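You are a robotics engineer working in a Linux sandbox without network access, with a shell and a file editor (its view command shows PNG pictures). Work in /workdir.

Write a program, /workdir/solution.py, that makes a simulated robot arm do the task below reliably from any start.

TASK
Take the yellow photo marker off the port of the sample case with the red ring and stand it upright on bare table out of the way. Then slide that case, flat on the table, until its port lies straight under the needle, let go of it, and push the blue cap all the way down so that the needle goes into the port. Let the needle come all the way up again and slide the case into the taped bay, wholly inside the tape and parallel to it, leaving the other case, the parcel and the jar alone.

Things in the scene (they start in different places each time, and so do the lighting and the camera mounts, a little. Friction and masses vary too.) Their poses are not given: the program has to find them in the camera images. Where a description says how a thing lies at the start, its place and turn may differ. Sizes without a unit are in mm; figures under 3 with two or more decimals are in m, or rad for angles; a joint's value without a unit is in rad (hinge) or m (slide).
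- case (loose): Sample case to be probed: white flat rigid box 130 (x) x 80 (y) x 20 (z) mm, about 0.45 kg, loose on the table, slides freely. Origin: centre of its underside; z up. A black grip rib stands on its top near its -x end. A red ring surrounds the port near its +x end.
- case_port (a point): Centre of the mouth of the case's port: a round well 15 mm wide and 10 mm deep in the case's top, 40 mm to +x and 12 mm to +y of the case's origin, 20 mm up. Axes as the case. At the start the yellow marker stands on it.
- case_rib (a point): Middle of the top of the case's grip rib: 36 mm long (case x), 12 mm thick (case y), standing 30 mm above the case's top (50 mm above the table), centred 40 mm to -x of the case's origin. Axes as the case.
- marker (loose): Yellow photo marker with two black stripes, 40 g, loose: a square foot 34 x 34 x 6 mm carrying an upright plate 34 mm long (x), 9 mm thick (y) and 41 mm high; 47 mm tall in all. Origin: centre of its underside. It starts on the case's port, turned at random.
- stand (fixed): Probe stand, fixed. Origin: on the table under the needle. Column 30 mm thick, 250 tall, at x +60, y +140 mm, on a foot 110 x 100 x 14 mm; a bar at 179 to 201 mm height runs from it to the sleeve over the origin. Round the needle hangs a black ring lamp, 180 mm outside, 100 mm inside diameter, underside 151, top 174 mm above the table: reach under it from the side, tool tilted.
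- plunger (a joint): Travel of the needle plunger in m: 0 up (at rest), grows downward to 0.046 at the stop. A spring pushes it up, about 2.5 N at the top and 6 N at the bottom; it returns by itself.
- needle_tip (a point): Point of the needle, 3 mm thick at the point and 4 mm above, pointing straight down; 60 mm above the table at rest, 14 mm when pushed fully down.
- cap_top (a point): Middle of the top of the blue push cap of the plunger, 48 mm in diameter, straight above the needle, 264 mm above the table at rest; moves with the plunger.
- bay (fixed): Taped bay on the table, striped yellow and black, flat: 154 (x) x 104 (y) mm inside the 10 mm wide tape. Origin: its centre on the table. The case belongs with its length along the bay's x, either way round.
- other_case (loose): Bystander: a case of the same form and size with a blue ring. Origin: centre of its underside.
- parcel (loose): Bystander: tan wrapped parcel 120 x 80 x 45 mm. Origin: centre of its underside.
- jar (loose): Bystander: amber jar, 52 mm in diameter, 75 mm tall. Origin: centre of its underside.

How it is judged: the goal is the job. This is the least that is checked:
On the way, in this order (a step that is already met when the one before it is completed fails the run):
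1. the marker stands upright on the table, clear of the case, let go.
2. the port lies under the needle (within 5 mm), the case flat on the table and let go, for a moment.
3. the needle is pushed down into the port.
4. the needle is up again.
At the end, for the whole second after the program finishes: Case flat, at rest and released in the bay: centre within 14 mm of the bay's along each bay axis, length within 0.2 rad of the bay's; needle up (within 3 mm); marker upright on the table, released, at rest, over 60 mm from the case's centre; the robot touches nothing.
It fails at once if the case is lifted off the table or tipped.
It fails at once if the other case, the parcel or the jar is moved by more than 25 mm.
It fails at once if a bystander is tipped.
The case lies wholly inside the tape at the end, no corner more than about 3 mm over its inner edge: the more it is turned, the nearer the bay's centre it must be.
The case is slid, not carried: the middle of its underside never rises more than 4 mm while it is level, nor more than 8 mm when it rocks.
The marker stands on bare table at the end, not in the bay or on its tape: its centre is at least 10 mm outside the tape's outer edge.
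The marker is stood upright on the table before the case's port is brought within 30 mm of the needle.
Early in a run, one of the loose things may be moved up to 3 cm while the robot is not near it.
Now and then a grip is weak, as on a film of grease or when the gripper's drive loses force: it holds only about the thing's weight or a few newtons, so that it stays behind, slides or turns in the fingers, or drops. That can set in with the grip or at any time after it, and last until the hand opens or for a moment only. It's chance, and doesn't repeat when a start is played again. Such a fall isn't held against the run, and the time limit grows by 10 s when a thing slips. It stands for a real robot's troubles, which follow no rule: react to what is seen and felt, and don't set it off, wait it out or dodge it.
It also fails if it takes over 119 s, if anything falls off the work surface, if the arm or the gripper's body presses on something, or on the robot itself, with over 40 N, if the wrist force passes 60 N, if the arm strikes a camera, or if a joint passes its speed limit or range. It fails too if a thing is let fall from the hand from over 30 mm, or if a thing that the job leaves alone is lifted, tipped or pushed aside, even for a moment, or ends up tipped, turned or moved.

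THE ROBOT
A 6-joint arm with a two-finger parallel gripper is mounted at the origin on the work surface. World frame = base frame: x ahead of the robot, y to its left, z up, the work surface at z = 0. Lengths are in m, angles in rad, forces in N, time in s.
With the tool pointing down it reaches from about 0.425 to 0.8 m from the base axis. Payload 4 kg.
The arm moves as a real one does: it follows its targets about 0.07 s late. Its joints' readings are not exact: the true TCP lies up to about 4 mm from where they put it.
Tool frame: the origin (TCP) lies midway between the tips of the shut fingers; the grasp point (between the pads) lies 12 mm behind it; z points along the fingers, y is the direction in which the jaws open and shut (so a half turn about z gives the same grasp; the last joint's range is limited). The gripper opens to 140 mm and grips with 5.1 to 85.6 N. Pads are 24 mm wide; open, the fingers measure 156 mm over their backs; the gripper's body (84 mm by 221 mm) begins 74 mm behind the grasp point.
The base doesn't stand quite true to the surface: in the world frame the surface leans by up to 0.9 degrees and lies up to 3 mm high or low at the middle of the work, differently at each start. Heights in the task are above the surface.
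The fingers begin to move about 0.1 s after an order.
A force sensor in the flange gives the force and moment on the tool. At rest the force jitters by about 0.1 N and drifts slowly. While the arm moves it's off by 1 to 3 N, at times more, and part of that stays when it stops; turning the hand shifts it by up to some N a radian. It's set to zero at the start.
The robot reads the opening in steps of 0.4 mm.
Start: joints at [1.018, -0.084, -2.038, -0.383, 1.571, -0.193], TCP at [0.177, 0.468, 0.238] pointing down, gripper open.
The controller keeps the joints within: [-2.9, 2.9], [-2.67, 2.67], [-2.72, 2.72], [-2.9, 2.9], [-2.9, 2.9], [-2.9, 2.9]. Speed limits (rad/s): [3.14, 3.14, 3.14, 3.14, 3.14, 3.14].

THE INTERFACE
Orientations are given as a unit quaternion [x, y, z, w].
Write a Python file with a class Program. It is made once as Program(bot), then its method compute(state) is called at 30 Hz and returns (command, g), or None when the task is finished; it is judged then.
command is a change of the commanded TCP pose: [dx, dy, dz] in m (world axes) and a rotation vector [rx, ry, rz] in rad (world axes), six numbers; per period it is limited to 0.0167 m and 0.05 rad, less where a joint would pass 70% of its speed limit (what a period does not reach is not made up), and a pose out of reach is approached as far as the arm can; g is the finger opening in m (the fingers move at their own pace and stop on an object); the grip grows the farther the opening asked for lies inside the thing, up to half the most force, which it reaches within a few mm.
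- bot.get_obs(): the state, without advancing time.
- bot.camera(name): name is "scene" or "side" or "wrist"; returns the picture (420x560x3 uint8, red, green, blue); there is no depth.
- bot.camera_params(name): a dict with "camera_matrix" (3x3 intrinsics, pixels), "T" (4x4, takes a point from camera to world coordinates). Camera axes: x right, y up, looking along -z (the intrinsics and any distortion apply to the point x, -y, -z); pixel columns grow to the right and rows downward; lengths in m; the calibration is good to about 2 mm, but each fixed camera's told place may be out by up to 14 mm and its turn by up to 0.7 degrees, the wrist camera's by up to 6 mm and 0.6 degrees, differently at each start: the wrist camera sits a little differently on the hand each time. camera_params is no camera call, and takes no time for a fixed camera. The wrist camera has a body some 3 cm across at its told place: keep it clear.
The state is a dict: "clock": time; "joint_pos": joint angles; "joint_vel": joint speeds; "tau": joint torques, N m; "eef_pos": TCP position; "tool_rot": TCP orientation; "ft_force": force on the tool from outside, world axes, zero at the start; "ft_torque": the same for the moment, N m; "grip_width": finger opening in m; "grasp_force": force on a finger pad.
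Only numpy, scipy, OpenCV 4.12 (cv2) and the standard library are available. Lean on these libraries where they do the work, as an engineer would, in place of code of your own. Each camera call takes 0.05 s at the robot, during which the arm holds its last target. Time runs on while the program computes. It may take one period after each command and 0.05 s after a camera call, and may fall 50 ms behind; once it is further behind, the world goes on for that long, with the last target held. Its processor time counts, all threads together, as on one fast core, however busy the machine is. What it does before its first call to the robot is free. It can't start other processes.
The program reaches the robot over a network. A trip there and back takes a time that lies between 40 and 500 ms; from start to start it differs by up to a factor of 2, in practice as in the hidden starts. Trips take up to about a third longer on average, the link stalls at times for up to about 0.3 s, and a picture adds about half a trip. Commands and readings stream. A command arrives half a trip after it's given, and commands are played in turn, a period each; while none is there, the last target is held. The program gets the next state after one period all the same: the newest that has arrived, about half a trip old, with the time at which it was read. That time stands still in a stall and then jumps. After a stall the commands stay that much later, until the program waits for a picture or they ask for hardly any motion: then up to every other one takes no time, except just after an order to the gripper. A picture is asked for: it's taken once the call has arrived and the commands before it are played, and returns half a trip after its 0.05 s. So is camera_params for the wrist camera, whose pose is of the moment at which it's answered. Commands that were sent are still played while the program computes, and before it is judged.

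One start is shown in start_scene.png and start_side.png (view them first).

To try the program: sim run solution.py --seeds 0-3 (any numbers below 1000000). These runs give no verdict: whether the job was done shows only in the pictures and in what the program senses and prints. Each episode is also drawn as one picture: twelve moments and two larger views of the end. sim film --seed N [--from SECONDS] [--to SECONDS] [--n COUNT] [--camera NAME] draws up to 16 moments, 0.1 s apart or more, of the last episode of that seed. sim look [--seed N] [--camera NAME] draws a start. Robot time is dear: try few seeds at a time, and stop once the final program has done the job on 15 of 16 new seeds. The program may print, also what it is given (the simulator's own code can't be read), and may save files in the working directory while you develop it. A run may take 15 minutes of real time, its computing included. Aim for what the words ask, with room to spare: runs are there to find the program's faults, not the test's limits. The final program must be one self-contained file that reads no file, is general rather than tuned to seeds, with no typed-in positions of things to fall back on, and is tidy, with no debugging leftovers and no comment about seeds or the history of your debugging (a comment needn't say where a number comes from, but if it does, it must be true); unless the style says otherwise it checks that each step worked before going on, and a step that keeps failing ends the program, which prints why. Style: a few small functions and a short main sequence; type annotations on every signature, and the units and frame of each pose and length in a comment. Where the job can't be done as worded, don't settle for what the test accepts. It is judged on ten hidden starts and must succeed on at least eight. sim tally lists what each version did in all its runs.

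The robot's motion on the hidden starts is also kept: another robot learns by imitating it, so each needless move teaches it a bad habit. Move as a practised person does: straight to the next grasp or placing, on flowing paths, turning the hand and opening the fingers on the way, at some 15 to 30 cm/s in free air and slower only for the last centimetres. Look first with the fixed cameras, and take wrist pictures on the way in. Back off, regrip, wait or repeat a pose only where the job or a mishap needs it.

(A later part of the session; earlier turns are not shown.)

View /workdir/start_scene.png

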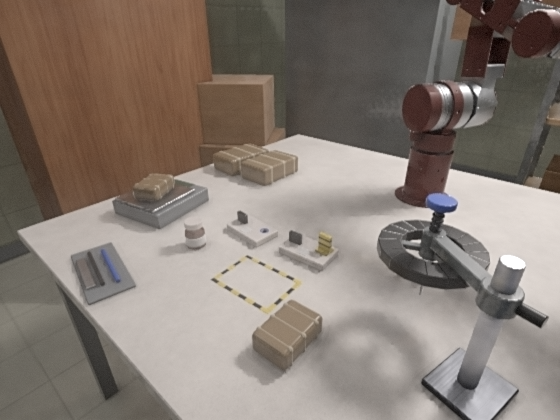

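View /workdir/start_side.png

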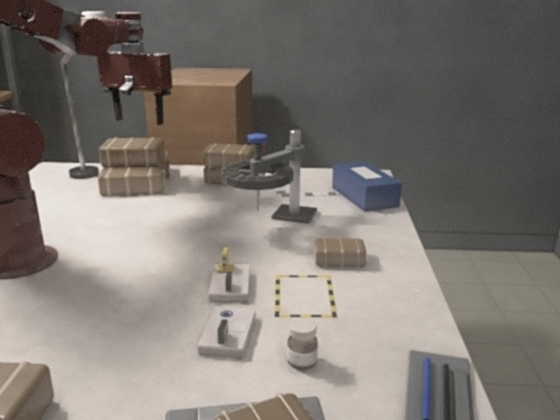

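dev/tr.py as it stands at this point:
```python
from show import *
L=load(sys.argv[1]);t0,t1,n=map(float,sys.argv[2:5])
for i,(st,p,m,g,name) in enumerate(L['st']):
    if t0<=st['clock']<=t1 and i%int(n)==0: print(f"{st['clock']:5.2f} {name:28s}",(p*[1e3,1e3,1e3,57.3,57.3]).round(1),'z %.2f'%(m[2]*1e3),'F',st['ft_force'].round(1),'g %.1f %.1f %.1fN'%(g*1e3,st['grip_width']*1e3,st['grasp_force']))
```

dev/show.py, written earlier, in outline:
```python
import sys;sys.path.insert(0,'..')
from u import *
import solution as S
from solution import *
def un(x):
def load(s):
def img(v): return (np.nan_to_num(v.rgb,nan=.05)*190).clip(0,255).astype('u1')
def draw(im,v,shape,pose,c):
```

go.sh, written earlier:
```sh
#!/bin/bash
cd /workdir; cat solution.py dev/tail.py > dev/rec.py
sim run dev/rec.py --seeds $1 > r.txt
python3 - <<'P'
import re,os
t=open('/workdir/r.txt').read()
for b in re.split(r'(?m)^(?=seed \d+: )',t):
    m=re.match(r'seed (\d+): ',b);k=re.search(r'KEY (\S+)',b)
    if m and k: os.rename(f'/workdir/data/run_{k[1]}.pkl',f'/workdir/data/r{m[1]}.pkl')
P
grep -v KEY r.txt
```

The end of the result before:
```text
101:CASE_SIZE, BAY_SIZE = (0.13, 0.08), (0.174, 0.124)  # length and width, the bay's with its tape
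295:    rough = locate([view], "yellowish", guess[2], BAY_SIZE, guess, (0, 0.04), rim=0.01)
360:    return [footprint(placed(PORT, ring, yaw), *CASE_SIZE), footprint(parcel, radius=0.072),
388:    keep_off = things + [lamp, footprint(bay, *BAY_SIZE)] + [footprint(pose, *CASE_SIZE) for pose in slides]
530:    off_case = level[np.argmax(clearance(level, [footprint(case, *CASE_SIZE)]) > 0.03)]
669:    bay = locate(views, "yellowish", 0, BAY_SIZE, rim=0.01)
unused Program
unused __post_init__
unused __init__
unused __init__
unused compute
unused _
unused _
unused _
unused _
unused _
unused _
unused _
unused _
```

```bash
cd /workdir/dev && cat > fault.py <<'E'

# ---- development fault injection: loosen the fingers, optionally faking pad force for a while
_F=eval(open('/workdir/dev/FAULT').read())   # list of (function, nth call, start tick, fake seconds)
_cnt={};_act={}
def _inj(name):
    f=globals()[name]
    def g(arm,*a):
        _cnt[name]=_cnt.get(name,0)+1
        hit=[x for x in _F if x[0]==name and x[1]==_cnt[name]]
        gen=f(arm,*a);i=0
        while True:
            try: c=next(gen)
            except StopIteration as e: return e.value
            if hit and i==hit[0][2]:
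                _act.update(until=arm.state['clock']+hit[0][3],g=arm.opening);print('FAULT',hit[0],round(arm.state['clock'],1))
            i+=1;yield c
    globals()[name]=g
_inj('carry');_inj('slide')
_P2=Program
class Program(_P2):
    def compute(s,st):
        if _act and st['clock']<_act['until']: st=dict(st,grasp_force=10.)
        c=super().compute(st)
        if c is not None and _act:
            if c[1]==_act['g']: c=(c[0],c[1]+0.0013)
            else: _act.clear()
        return c
E
sed 's#dev/tail.py >#dev/tail.py dev/fault.py >#' go.sh > gof.sh; chmod +x gof.sh
echo "[('carry',1,0,1.0),('slide',1,25,0.8)]" > FAULT; ./gof.sh 20 | cut -c1-170
echo "[('carry',1,24,0),('slide',3,30,0.8)]" > FAULT; ./gof.sh 21 | cut -c1-170
```

```text
seed 20: ran (12.34 s, 0.3 s of it while the program computed)
  peaks (forces smoothed over 0.04 s; joint_speed as a share of its limit): {'wrist_N': 17.01, 'joint_speed': 0.37}
  printed:
    mount (array([-0.0001,  0.    , -0.0016, -0.0026]), np.float64(0.5972222222222222))
      1.5 bystanders 0.00s [[0.538, -0.331, 1.13], [0.817, 0.08, 0.0], [0.668, -0.334, 0.0]] []
      5.5 see_marker 0.25s [ 0.4908 -0.047   0.02    1.5726] [0.98, 0.98, 0.96, 0.48, 0.46, 0.45]
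      5.5 plan_spot 0.07s [ 0.4108 -0.127 ] []
    FAULT ('carry', 1, 0, 1.0) 7.3
     10.1 ! see_marker the marker is not seen standing upright [0.14, 0.17, 0.21, 0.23, 0.28, 0.35, 0.36, 0.36, 0.4, 0.42, 0.43, 0.43]
    Stopped: the marker is not seen standing upright.
seed 20 drawn, picture: /workdir/pics/film_41_20.png
1 run
seed 21: ran (42.57 s, 0.67 s of it while the program computed)
  peaks (forces smoothed over 0.04 s; joint_speed as a share of its limit): {'wrist_N': 22.18, 'joint_speed': 0.5}
  printed:
    mount (array([ 0.0019,  0.0006, -0.0006,  0.0002]), np.float64(0.5972222222222222))
      1.1 bystanders 0.00s [[0.527, -0.34, 1.084], [0.83, 0.071, 0.0], [0.672, -0.307, 0.0]] []
      4.9 see_marker 0.24s [0.522  0.0189 0.02   1.4217] [1.0, 1.0, 0.83, 0.46, 0.46, 0.44]
      4.9 plan_spot 0.06s [0.432  0.0789] []
    FAULT ('carry', 1, 24, 0) 7.3
      9.7 felt False z 25.8
     10.7 see_marker 0.14s [0.4095 0.0763 0.     1.4988] [0.67, 0.5, 0.29, 0.29, 0.24, 0.14]
     12.1 see_marker 0.48s [0.4075 0.0773 0.     1.4954] [0.95, 0.93, 0.91, 0.72, 0.69, 0.63, 0.52, 0.51, 0.48, 0.48, 0.42, 0.42]
     15.4 felt True z 33.1
     16.1 see_marker 0.24s [0.433  0.0784 0.0001 1.5202] [0.98, 0.81, 0.58, 0.19, 0.18, 0.16]
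     18.2 see_case 0.09s [ 0.5187 -0.0212 -0.0003  1.1659] [1.0, 0.95]
     21.7 see_case 0.04s [ 0.5729  0.1138 -0.0026  1.4116] [1.0]
     21.7 see_needle 0.28s [0.5731 0.1824 0.0574] [0.14, 0.13, 0.11]
     23.3 see_case 0.09s [ 0.5803  0.1413 -0.003   1.4432] [1.0, 0.95]
     23.3 see_needle 0.19s [0.573  0.1821 0.057 ] [0.81, 0.78, 0.72]
     27.3 felt True z 233.6
    PRESS 46.0
     30.8 bystanders 0.00s [[0.527, -0.342, 1.084], [0.828, 0.072, 0.0], [0.671, -0.307, 0.0]] []
    FAULT ('slide', 3, 30, 0.8) 32.3
     35.1 see_case 0.11s [ 0.6369 -0.0252 -0.0093  1.6431] [1.0, 0.92]
     38.3 see_case 0.04s [ 0.6627 -0.1272 -0.0099  1.5799] [0.91]
     38.3 see_bay 0.16s [ 0.6733 -0.1245  0.      1.5155] [0.85]
     39.8 see_case 0.10s [ 0.6735 -0.1271 -0.0099  1.5376] [0.88, 0.84]
     39.8 see_bay 0.14s [ 0.6735 -0.124   0.0005  1.5143] [0.97]
seed 21 drawn, picture: /workdir/pics/film_42_21.png
1 run
```

```bash
cd /workdir/dev && python3 show.py 20 21; python3 tr.py 20 7 10.2 2; cd ..; sim film --seed 20 --from 7.2 --to 9.4 --n 12 --camera side
```

View /workdir/m0.png

```text
 7.04 clear_marker/grip/wait       [490.8 -47.   53.   90.1  25. ] z 52.86 F [-1.  -1.7  2.8] g 8.5 31.0 0.0N
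 7.09 clear_marker/grip/wait       [490.8 -47.   53.   90.1  25. ] z 52.83 F [-1.2 -1.7  1.3] g 8.5 30.3 0.0N
 7.16 clear_marker/grip/wait       [490.8 -47.   53.   90.1  25. ] z 52.51 F [-1.4 -1.7  0.9] g 8.5 20.4 0.0N
 7.21 clear_marker/grip/wait       [490.8 -47.   53.   90.1  25. ] z 52.87 F [-1.  -1.7  2.1] g 8.5 12.8 0.0N
 7.30 clear_marker/grip/wait       [490.8 -47.   53.   90.1  25. ] z 52.62 F [-1.7 -1.7  1.2] g 8.5 9.1 0.1N
 7.37 clear_marker/g               [490.8 -47.   53.1  90.1  25. ] z 52.81 F [-0.9 -1.4  1.2] g 8.5 8.8 10.0N
 7.44 clear_marker/g               [490.7 -47.2  54.1  90.1  25. ] z 52.67 F [-1.2 -1.5  0.3] g 8.5 8.8 10.0N
 7.51 clear_marker/g               [489.5 -48.4  57.1  90.1  25. ] z 52.80 F [-1.4 -1.6  0.9] g 8.5 8.8 10.0N
 7.58 clear_marker/g               [485.6 -52.3  61.2  89.9  25. ] z 52.80 F [-1.  -1.6  0.9] g 8.5 8.8 10.0N
 7.62 clear_marker/g               [478.6 -59.3  64.4  89.6  25. ] z 52.79 F [-1.3 -1.7  0.5] g 8.5 8.8 10.0N
 7.68 clear_marker/g               [469.7 -68.2  65.6  89.3  25. ] z 52.85 F [-1.1 -1.6  0.5] g 8.5 8.8 10.0N
 7.77 clear_marker/g               [460.4 -77.4  65.5  88.9  25. ] z 52.92 F [-1.6 -1.3  0.8] g 8.5 9.1 10.0N
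 7.84 clear_marker/g               [451.2 -86.7  64.4  88.6  25. ] z 53.87 F [-0.7 -0.6 -0. ] g 8.5 9.9 10.0N
 7.91 clear_marker/g               [442.  -95.8  62.2  88.2  25. ] z 57.13 F [0.  0.2 0.5] g 8.5 9.9 10.0N
 7.97 clear_marker/g               [ 433.1 -104.7   58.9   87.9   25. ] z 62.10 F [0.1 0.4 1.8] g 8.5 9.9 10.0N
 8.04 clear_marker/g               [ 425.  -112.8   54.6   87.6   25. ] z 66.08 F [0.1 0.7 2.6] g 8.5 9.9 10.0N
 8.08 clear_marker/g               [ 418.4 -119.4   49.7   87.3   25. ] z 67.24 F [-0.2 -0.7  3. ] g 8.5 9.9 10.0N
 8.15 clear_marker/g               [ 413.9 -123.9   44.8   87.1   25. ] z 67.36 F [ 0.1 -0.5  1.5] g 8.5 9.9 10.0N
 8.24 clear_marker/g               [ 411.7 -126.2   40.7   87.    25. ] z 65.68 F [-0.9 -1.3  1.8] g 8.5 9.9 10.0N
 8.30 clear_marker/g               [ 410.9 -126.9   38.2   87.    25. ] z 63.80 F [-1.4 -2.   2.3] g 8.5 9.9 10.0N
 8.35 clear_marker/release/wait    [ 410.9 -127.    37.5   87.    25. ] z 61.33 F [-1.7 -1.1  2.7] g 56.0 9.9 0.0N
 8.42 clear_marker/release/wait    [ 410.9 -127.    37.5   87.    25. ] z 57.66 F [-1.6 -1.2  8.3] g 56.0 9.9 4.4N
 8.47 clear_marker/release/wait    [ 410.9 -127.    37.5   87.    25. ] z 56.51 F [ 0.4 -3.8 11.5] g 56.0 9.9 4.1N
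 8.53 clear_marker/release/wait    [ 410.9 -127.    37.5   87.    25. ] z 52.73 F [-2.9 -4.4 23.2] g 56.0 9.9 12.2N
 8.63 clear_marker/release/wait    [ 410.9 -127.    37.5   87.    25. ] z 42.44 F [-3.7 -0.4 -1.5] g 56.0 9.9 0.0N
 8.70 clear_marker/move            [ 410.9 -127.1   37.7   87.    25. ] z 38.64 F [-1.6 -1.4 -0.1] g 56.0 9.9 0.0N
 8.77 clear_marker/move            [ 410.8 -127.9   39.4   87.    25. ] z 38.13 F [-1.1 -2.   1. ] g 56.0 9.9 0.0N
 8.83 clear_marker/move            [ 411.  -130.5   44.9   87.    25. ] z 38.17 F [-0.9 -1.   1.4] g 56.0 16.1 0.0N
 8.90 clear_marker/move            [ 411.8 -135.6   55.9   87.    25. ] z 38.15 F [-1.6 -1.8  1.3] g 56.0 28.8 0.0N
 8.97 clear_marker/move            [ 414.1 -142.8   71.    87.    25. ] z 38.15 F [-1.2 -1.4  1.4] g 56.0 44.9 0.0N
 9.04 clear_marker/move            [ 417.9 -150.8   87.6   87.    25. ] z 38.00 F [-0.9 -1.7  1.2] g 56.0 53.3 0.0N
 9.10 clear_marker/move            [ 422.9 -158.3  103.2   87.    25. ] z 37.95 F [-0.8 -1.6  1.2] g 56.0 55.1 0.0N
 9.17 clear_marker/move            [ 427.9 -164.7  116.2   87.    25. ] z 38.49 F [-1.3 -1.  -0.3] g 56.0 55.8 0.0N
 9.22 clear_marker/move            [ 432.1 -169.3  125.6   87.    25. ] z 41.09 F [-1.   0.6 -1. ] g 56.0 55.8 0.0N
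 9.28 clear_marker/move            [ 434.8 -172.1  131.3   87.    25. ] z 49.82 F [-1.   0.1 -1.3] g 56.0 55.8 0.0N
 9.29 clear_marker/move            [ 436.1 -173.4  133.8   87.    25. ] z 51.36 F [-1.2  0.6 -1.3] g 56.0 55.8 0.0N
 9.42 clear_marker/move            [ 436.4 -173.7  134.5   87.    25. ] z 82.34 F [-1.8 -1.1  2.1] g 56.0 55.8 0.0N
 9.50 clear_marker/move            [ 436.5 -173.8  134.6   87.    25. ] z 103.81 F [-2.  -1.9  1.6] g 56.0 55.8 0.0N
 9.57 clear_marker/look/wait       [ 436.5 -173.8  134.6   87.    25. ] z 118.73 F [-0.4 -3.   4.2] g 56.0 55.8 0.0N
10.05                              [ 436.5 -173.8  134.6   87.    25. ] z 133.83 F [-1.1 -1.   1. ] g 56.0 55.8 0.0N
picture: /workdir/pics/part_2_20.png
```

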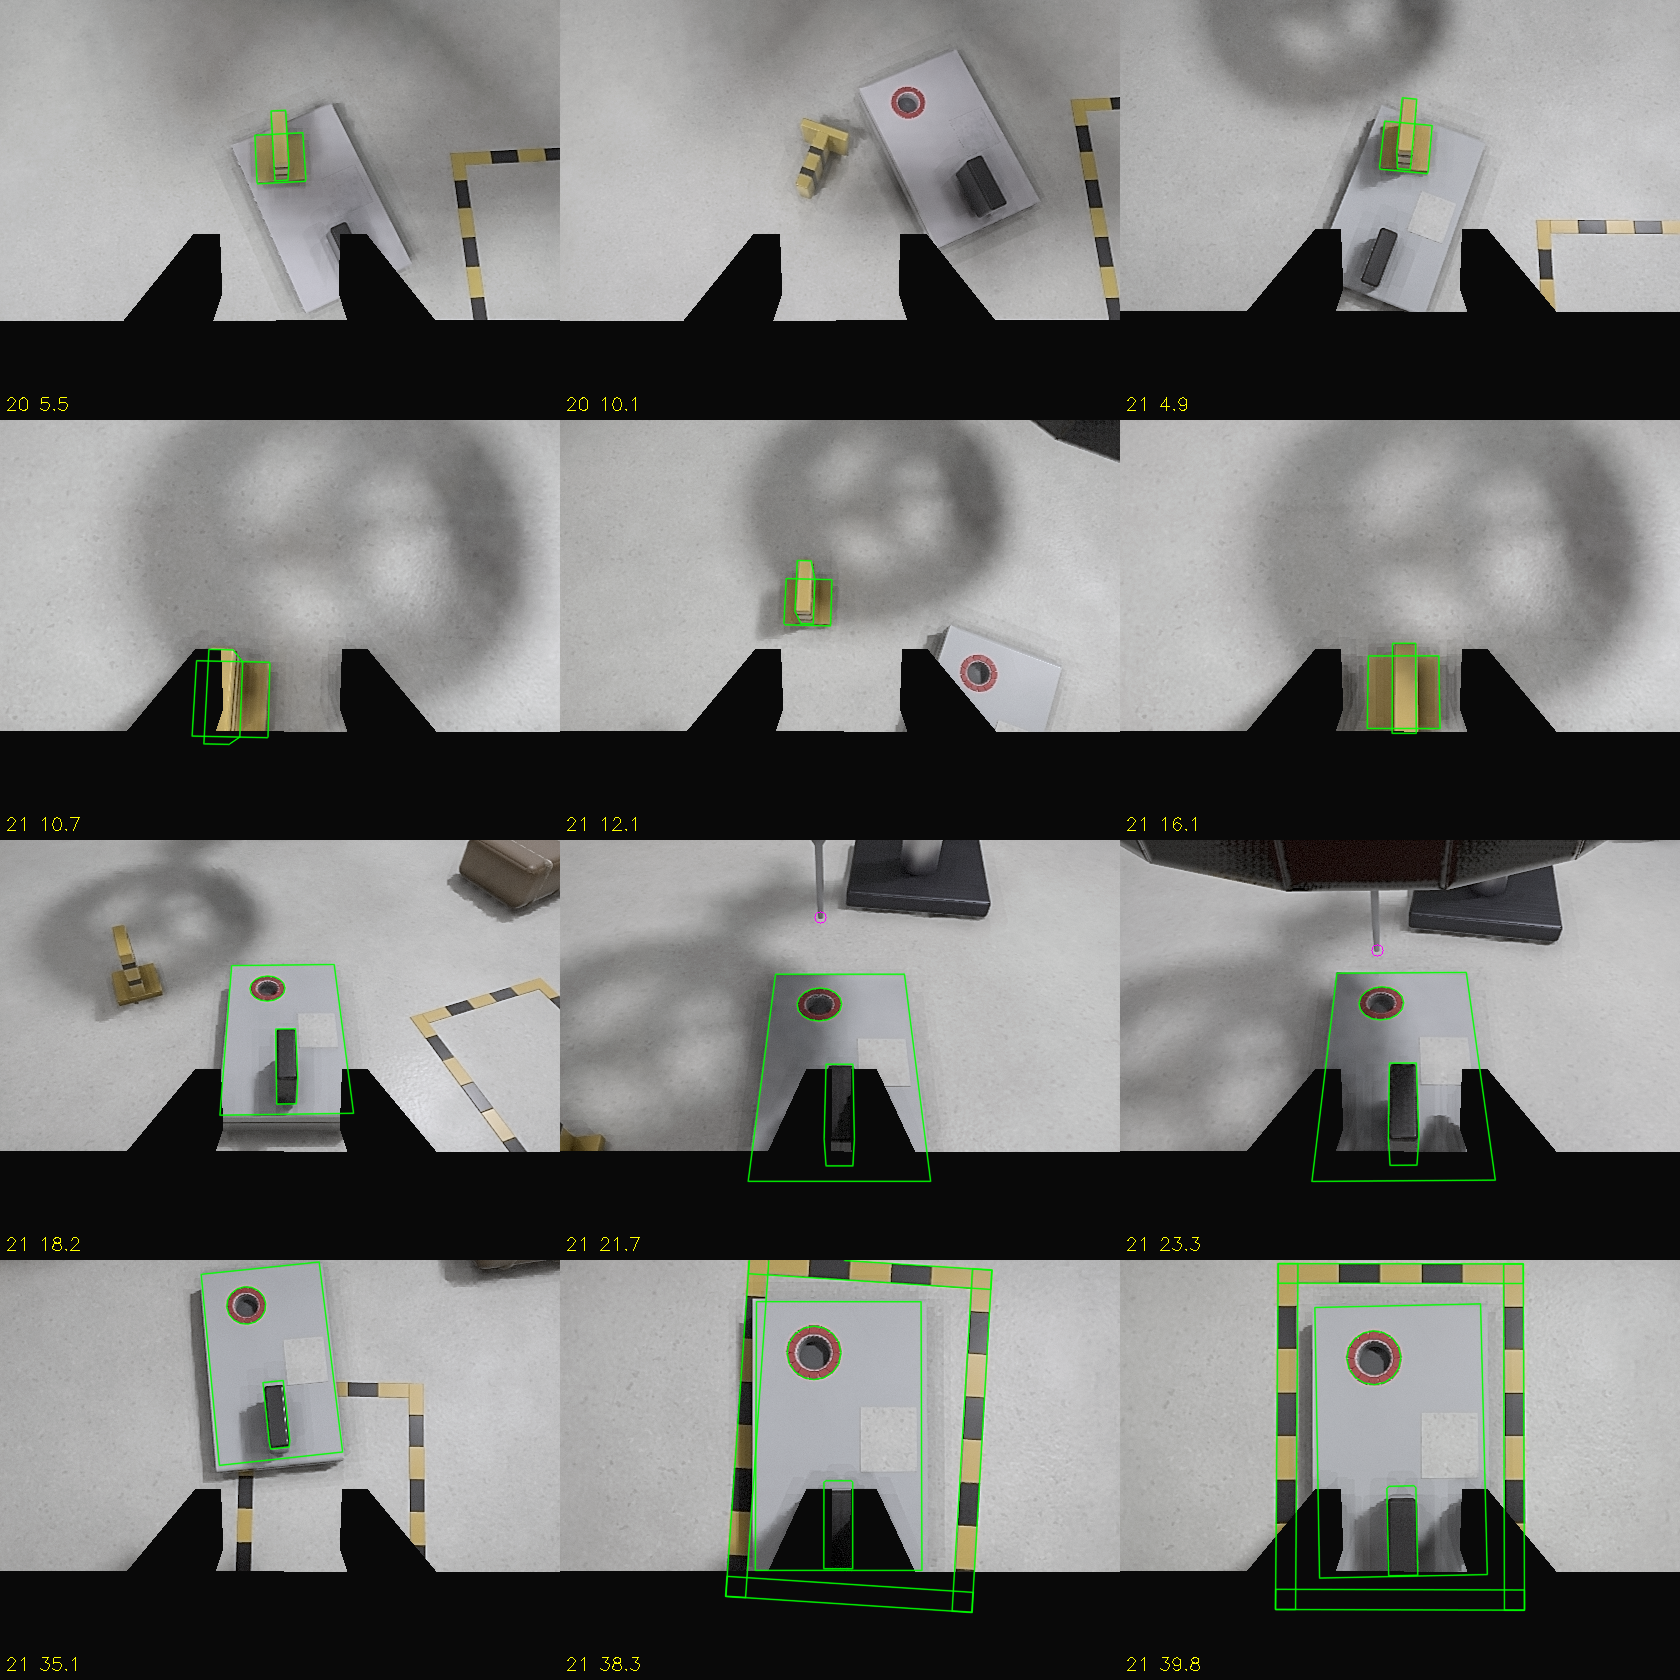

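```bash
cd /workdir/dev && python3 tr.py 21 6.3 10.2 3; python3 tr.py 21 31.5 40 4; python3 - <<'E'
import sys;sys.argv=['x']
from show import *
for n,t,a,k,r,f in load(21)['calls']:
    if n=='see_case': print(t,un(a)[1],r,a[2:],k)
E
```

```text
 6.37 clear_marker/grip/wait       [522.   18.9  53.   81.5  25. ] z 53.32 F [-0.1  0.6  0.6] g 8.5 20.4 0.0N
 6.42 clear_marker/grip/wait       [522.   18.9  53.   81.5  25. ] z 53.31 F [-0.1  0.8  0.2] g 8.5 12.8 0.0N
 6.57 clear_marker/g               [522.   18.9  53.1  81.5  25. ] z 53.44 F [0.1 0.3 1.3] g 8.5 8.8 17.5N
 6.65 clear_marker/g               [521.4  19.3  55.5  81.5  25. ] z 53.44 F [0.3 0.3 1.2] g 8.5 8.8 18.2N
 6.73 clear_marker/g               [515.6  23.2  61.5  81.9  25. ] z 53.44 F [-0.1  0.6  1.1] g 8.5 8.8 18.2N
 6.87 clear_marker/g               [502.   32.2  65.3  82.7  25. ] z 53.46 F [0.2 0.9 0.3] g 8.5 8.8 18.2N
 6.97 clear_marker/g               [485.7  43.1  65.3  83.7  25. ] z 55.11 F [ 0.9  1.  -1.7] g 8.5 8.8 18.2N
 7.04 clear_marker/g               [469.4  54.   62.8  84.7  25. ] z 60.26 F [ 2.1  0.1 -0.6] g 8.5 8.8 18.2N
 7.14 clear_marker/g               [453.8  64.3  57.5  85.7  25. ] z 66.57 F [ 2.1  1.3 -0.7] g 8.5 8.8 18.2N
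 7.24 clear_marker/g               [441.2  72.7  50.2  86.4  25. ] z 66.77 F [ 0.8  1.4 -0.6] g 8.5 8.8 18.2N
 7.37 clear_marker/g               [434.1  77.5  42.8  86.9  25. ] z 63.83 F [ 0.7 -0.4  1.2] g 8.5 8.8 18.2N
 7.39 clear_marker/g               [432.1  78.8  38.2  87.   25. ] z 62.79 F [ 1.6 -0.2  0.7] g 8.5 8.8 18.2N
 7.56 clear_marker/g               [432.   78.9  37.   87.   25. ] z 52.22 F [0.8 1.9 1.5] g 8.5 8.8 18.2N
 7.65 clear_marker/g               [432.   78.9  37.   87.   25. ] z 46.93 F [-0.9  0.2 -0.5] g 8.5 8.8 18.2N
 7.75 clear_marker/g               [432.   78.9  37.   87.   25. ] z 42.68 F [-0.1  1.1  1. ] g 8.5 9.5 0.1N
 7.85 clear_marker/g               [432.   78.9  36.4  87.   25. ] z 38.04 F [0.4 1.3 0.4] g 8.5 9.9 0.0N
 7.96 clear_marker/g               [432.   78.9  35.6  87.   25. ] z 37.73 F [0.3 1.2 0.6] g 8.5 9.9 0.0N
 8.06 clear_marker/g               [432.   78.9  35.6  87.   25. ] z 37.77 F [0.  1.2 0.2] g 8.5 9.9 0.0N
 8.16 clear_marker/g               [432.   78.9  35.6  87.   25. ] z 37.75 F [0.3 1.5 0.7] g 8.5 9.9 0.0N
 8.25 clear_marker/g               [432.   78.9  34.7  87.   25. ] z 36.60 F [0.5 0.7 0.6] g 8.5 9.9 0.0N
 8.37 clear_marker/g               [432.   78.9  33.5  87.   25. ] z 35.64 F [0.2 1.  0.3] g 8.5 9.9 0.0N
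 8.47 clear_marker/g               [432.   78.9  33.5  87.   25. ] z 35.65 F [-0.1  0.5  0.5] g 8.5 9.9 0.0N
 8.53 clear_marker/g               [432.   78.9  33.4  87.   25. ] z 35.57 F [-0.   1.   1.4] g 8.5 9.9 0.0N
 8.67 clear_marker/g               [432.   78.9  32.2  87.   25. ] z 33.59 F [0.2 0.7 0.3] g 8.5 9.9 0.1N
 8.77 clear_marker/g               [432.   78.9  31.   87.   25. ] z 33.21 F [0.3 1.  0.4] g 8.5 9.9 0.0N
 8.85 clear_marker/g               [432.   78.9  31.   87.   25. ] z 33.30 F [-0.3  0.6  0.8] g 8.5 9.9 0.0N
 8.97 clear_marker/g               [432.   78.9  30.   87.   25. ] z 31.79 F [-0.   0.3  0.4] g 8.5 9.9 0.0N
 9.05 clear_marker/g               [432.   78.9  28.8  87.   25. ] z 30.85 F [0.2 1.  0.4] g 8.5 9.9 0.0N
 9.17 clear_marker/g               [432.   78.9  28.4  87.   25. ] z 30.80 F [0.2 1.4 0.4] g 8.5 9.9 0.0N
 9.26 clear_marker/g               [432.   78.9  28.   87.   25. ] z 30.35 F [0.  1.6 1.2] g 8.5 9.9 0.1N
 9.35 clear_marker/g               [432.   78.9  26.9  87.   25. ] z 28.97 F [-0.1  1.   0.7] g 8.5 9.9 0.0N
 9.42 clear_marker/g               [432.   78.9  25.8  87.   25. ] z 28.13 F [0.1 0.9 0. ] g 8.5 9.9 0.0N
 9.57 clear_marker/g               [432.   78.9  25.6  87.   25. ] z 27.94 F [0.3 0.8 0.9] g 8.5 9.9 0.1N
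 9.66 clear_marker/g               [432.   78.9  24.4  87.   25. ] z 26.66 F [0.4 0.8 0.6] g 8.5 9.9 0.0N
 9.76 clear_marker/release/wait    [432.   78.9  24.   87.   25. ] z 25.61 F [-0.2  1.   0.5] g 56.0 9.9 0.0N
 9.83 clear_marker/release/wait    [432.   78.9  24.   87.   25. ] z 25.57 F [-0.1  1.2  0.7] g 56.0 9.9 0.0N
 9.83 clear_marker/release/wait    [432.   78.9  24.   87.   25. ] z 25.57 F [-0.1  1.2  0.7] g 56.0 9.9 0.0N
 9.83 clear_marker/look/wait       [432.   78.9  24.   87.   25. ] z 25.57 F [-0.1  1.2  0.7] g 56.0 9.9 0.0N
31.57 bring/g                      [579.3  84.1  43.7  82.6  49.2] z 44.18 F [-0.4  0.   3. ] g 11.5 12.0 21.1N
31.74 bring/g                      [584.   70.   43.6  83.   47.3] z 44.12 F [-2.1  2.9  6.2] g 11.5 12.0 21.2N
31.86 bring/g                      [588.8  55.5  43.6  83.4  45.3] z 44.11 F [-0.8  3.7  7.9] g 11.5 12.0 21.5N
32.02 bring/g                      [593.6  41.1  43.4  83.8  43.4] z 43.90 F [-0.5  3.5  5.9] g 11.5 12.0 21.4N
32.15 bring/g                      [598.4  26.6  43.2  84.2  41.4] z 43.74 F [-1.   3.7  5.6] g 11.5 12.0 21.4N
32.28 bring/g                      [603.1  12.1  43.1  84.6  39.5] z 43.56 F [-0.8  3.5  4.3] g 11.5 12.0 21.5N
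32.42 bring/g                      [607.9  -2.3  42.9  85.   37.5] z 43.38 F [-0.3  2.9  4.4] g 11.5 12.0 10.0N
32.52 bring/g                      [612.7 -16.8  42.8  85.4  35.5] z 43.27 F [-0.6  2.3  3.7] g 11.5 12.0 10.0N
32.67 bring/g                      [617.5 -31.2  41.6  85.8  33.6] z 42.15 F [-0.4  1.7  2. ] g 11.5 12.8 10.0N
32.81 bring/g                      [622.3 -45.7  41.4  86.2  31.6] z 41.90 F [0.2 2.9 1.6] g 11.5 12.8 10.0N
32.92 bring/g                      [627.1 -60.1  41.6  86.6  29.7] z 42.14 F [-0.8  1.3  0.9] g 11.5 12.8 10.0N
33.08 bring/g                      [631.9 -74.6  40.   87.   27.7] z 40.54 F [-1.   2.3  0.5] g 11.5 12.8 0.4N
33.17 bring/g                      [636.7 -89.   40.2  87.4  25.7] z 40.69 F [0.3 2.8 0.6] g 11.5 12.8 1.0N
33.35 bring/g                      [ 641.5 -103.5   40.5   87.8   23.8] z 41.00 F [-0.1  2.2  2.3] g 11.5 12.8 2.8N
33.47 bring/g                      [ 646.2 -117.9   39.8   88.2   21.8] z 40.34 F [-0.4  2.4  2.3] g 11.5 12.8 1.0N
33.61 bring/g                      [ 651.  -132.4   39.1   88.6   19.9] z 39.62 F [-0.5  0.9  1. ] g 11.5 12.8 0.3N
33.74 bring/release/wait           [ 652.2 -136.    39.4   88.7   19.4] z 40.26 F [0.8 0.  0.1] g 56.0 12.8 0.0N
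33.85 bring/release/wait           [ 652.2 -136.    39.4   88.7   19.4] z 38.92 F [0.3 1.5 0.6] g 56.0 12.8 0.0N
34.00 bring/reach_rib/move         [ 652.2 -136.1   39.6   88.7   19.4] z 39.35 F [-0.4 -0.1  1. ] g 56.0 13.1 0.0N
34.15 bring/reach_rib/move         [ 652.1 -139.2   48.9   88.7   19.4] z 38.28 F [-0.7  1.4  0.3] g 56.0 38.7 0.0N
34.28 bring/reach_rib/move         [ 650.9 -146.5   77.9   88.6   19.4] z 39.02 F [-0.1  0.8 -0.1] g 56.0 54.8 0.0N
34.42 bring/reach_rib/move         [ 645.8 -141.2  101.8   88.2   19.4] z 41.70 F [-0.2  1.1 -2.8] g 56.0 55.8 0.0N
34.52 bring/reach_rib/move         [ 641.7 -131.   105.9   87.9   19.4] z 59.59 F [-0.7  0.2 -2.8] g 56.0 55.8 0.0N
34.68 bring/reach_rib/move         [ 641.3 -129.9  106.2   87.9   19.4] z 102.18 F [ 1.3 -1.6  3.5] g 56.0 55.8 0.0N
35.13 bring/reach_rib/move         [ 641.3 -129.9  106.2   87.9   19.4] z 105.66 F [-0.3  0.3  0.1] g 56.0 55.8 0.0N
35.27 bring/reach_rib/move         [ 641.3 -127.2  104.2   88.2   19.4] z 105.81 F [0.3 0.8 0.2] g 56.0 55.8 0.0N
35.41 bring/reach_rib/move         [ 641.1 -114.    93.8   89.8   19.4] z 105.85 F [ 0.1  0.4 -0. ] g 56.0 55.8 0.0N
35.52 bring/reach_rib/move         [640.9 -95.6  77.   92.   19.4] z 105.73 F [ 0.1 -0.4  1.2] g 34.0 55.8 0.0N
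35.67 bring/reach_rib/move         [640.5 -79.8  57.8  93.5  19.4] z 95.15 F [-0.1  0.2  1.4] g 34.0 55.8 0.0N
35.77 bring/reach_rib/move         [640.2 -71.3  42.9  94.1  19.4] z 80.73 F [0.7 1.7 0.3] g 34.0 54.4 0.0N
35.94 bring/reach_rib/move         [640.1 -69.2  38.   94.1  19.4] z 56.75 F [ 0.   0.5 -0.3] g 34.0 35.0 0.0N
36.08 bring/grip/wait              [640.1 -69.1  37.7  94.1  19.4] z 42.92 F [-0.4 -1.  -0.5] g 11.5 33.9 0.0N
36.21 bring/grip/wait              [640.1 -69.1  37.7  94.1  19.4] z 35.94 F [-0.2  0.9 -0.6] g 11.5 33.9 0.0N
36.33 bring/grip/wait              [640.1 -69.1  37.7  94.1  19.4] z 37.40 F [0.3 1.1 0.7] g 11.5 33.9 0.0N
36.48 bring/grip/wait              [640.1 -69.1  37.7  94.1  19.4] z 37.52 F [-0.2  0.8  0.7] g 11.5 19.0 0.0N
36.58 bring/g                      [639.9 -68.9  37.   94.2  19.4] z 37.53 F [-1.   0.9  1.1] g 11.5 12.4 0.6N
36.73 bring/g                      [640.3 -70.9  37.2  94.1  19.3] z 37.72 F [-1.2  1.   2.4] g 11.5 12.0 20.7N
36.87 bring/g                      [643.  -81.5  37.2  93.7  18.8] z 37.73 F [-1.   1.3  2.2] g 11.5 12.0 20.8N
36.99 bring/g                      [646.9 -97.7  37.2  93.1  18.1] z 37.74 F [-1.1  2.9  2.3] g 11.5 12.0 20.7N
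37.14 bring/g                      [ 651.  -114.3   37.3   92.5   17.4] z 37.79 F [-1.1  3.7  3.5] g 11.5 12.0 20.9N
37.25 bring/g                      [ 655.  -130.8   37.3   91.9   16.6] z 37.80 F [-1.2  3.8  3.2] g 11.5 12.0 20.9N
37.39 bring/g                      [ 659.  -147.2   37.2   91.3   15.9] z 37.72 F [-0.7  2.6  4.4] g 11.5 12.0 21.7N
37.54 bring/g                      [ 662.3 -160.7   37.1   90.8   15.3] z 37.60 F [-0.5  3.1  4.9] g 11.5 12.0 22.7N
37.67 bring/g                      [ 663.9 -167.    37.1   90.6   15. ] z 37.56 F [0.4 3.4 5. ] g 11.5 12.0 23.0N
37.78 bring/g                      [ 664.1 -168.    37.    90.5   15. ] z 37.54 F [-0.6  2.8  6.5] g 11.5 12.0 23.1N
37.93 bring/measure/look/wait      [ 664.1 -168.    37.1   90.5   15. ] z 37.55 F [-0.1  2.4  6.7] g 11.5 12.0 23.2N
38.44 bring/g                      [ 665.  -168.3   37.    90.3   15. ] z 37.53 F [-1.1  3.   7.5] g 11.5 12.0 23.1N
38.55 bring/g                      [ 667.2 -167.6   37.    89.3   15. ] z 37.53 F [-1.   3.7  7.5] g 11.5 12.0 23.1N
38.73 bring/g                      [ 669.9 -166.7   37.    88.1   15. ] z 37.51 F [-2.2  2.2  8.3] g 11.5 12.0 22.8N
38.86 bring/g                      [ 672.  -166.    37.    87.1   15. ] z 37.49 F [-2.5  0.9  8.2] g 11.5 12.0 22.8N
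38.96 bring/g                      [ 672.5 -165.8   37.    86.8   15. ] z 37.45 F [-3.3  0.4  8.3] g 11.5 12.0 22.8N
39.12 bring/release/wait           [ 672.5 -165.8   36.9   86.8   15. ] z 37.41 F [-2.8  0.1  8.4] g 56.0 12.0 22.9N
39.23 bring/release/wait           [ 672.5 -165.8   36.9   86.8   15. ] z 37.40 F [-2.9 -0.2  8.6] g 56.0 12.0 22.9N
39.34 bring/measure/look/wait      [ 672.5 -165.8   36.9   86.8   15. ] z 37.30 F [-0.1  0.3  1.5] g 56.0 12.8 0.0N
39.92 move                         [ 672.5 -166.1   38.    86.8   15. ] z 36.48 F [-0.3  0.9  0.2] g 56.0 55.8 0.0N
18.1583 [ 0.5165 -0.0225 -0.      1.148 ] [ 0.5187 -0.0212 -0.0003  1.1659] [] {'doubt': 0.005}
21.6583 [ 0.5738  0.1137 -0.0026  1.4116] [ 0.5729  0.1138 -0.0026  1.4116] [True] {}
23.325 [ 0.5796  0.1411 -0.003   1.4355] [ 0.5803  0.1413 -0.003   1.4432] [False] {}
35.1333 [ 0.6438 -0.0627 -0.0069  1.5335] [ 0.6369 -0.0252 -0.0093  1.6431] [] {'doubt': 0.005}
38.275 [ 0.6637 -0.124  -0.0099  1.5799] [ 0.6627 -0.1272 -0.0099  1.5799] [True] {}
39.7917 [ 0.6733 -0.1245 -0.0101  1.5155] [ 0.6735 -0.1271 -0.0099  1.5376] [False] {}
```

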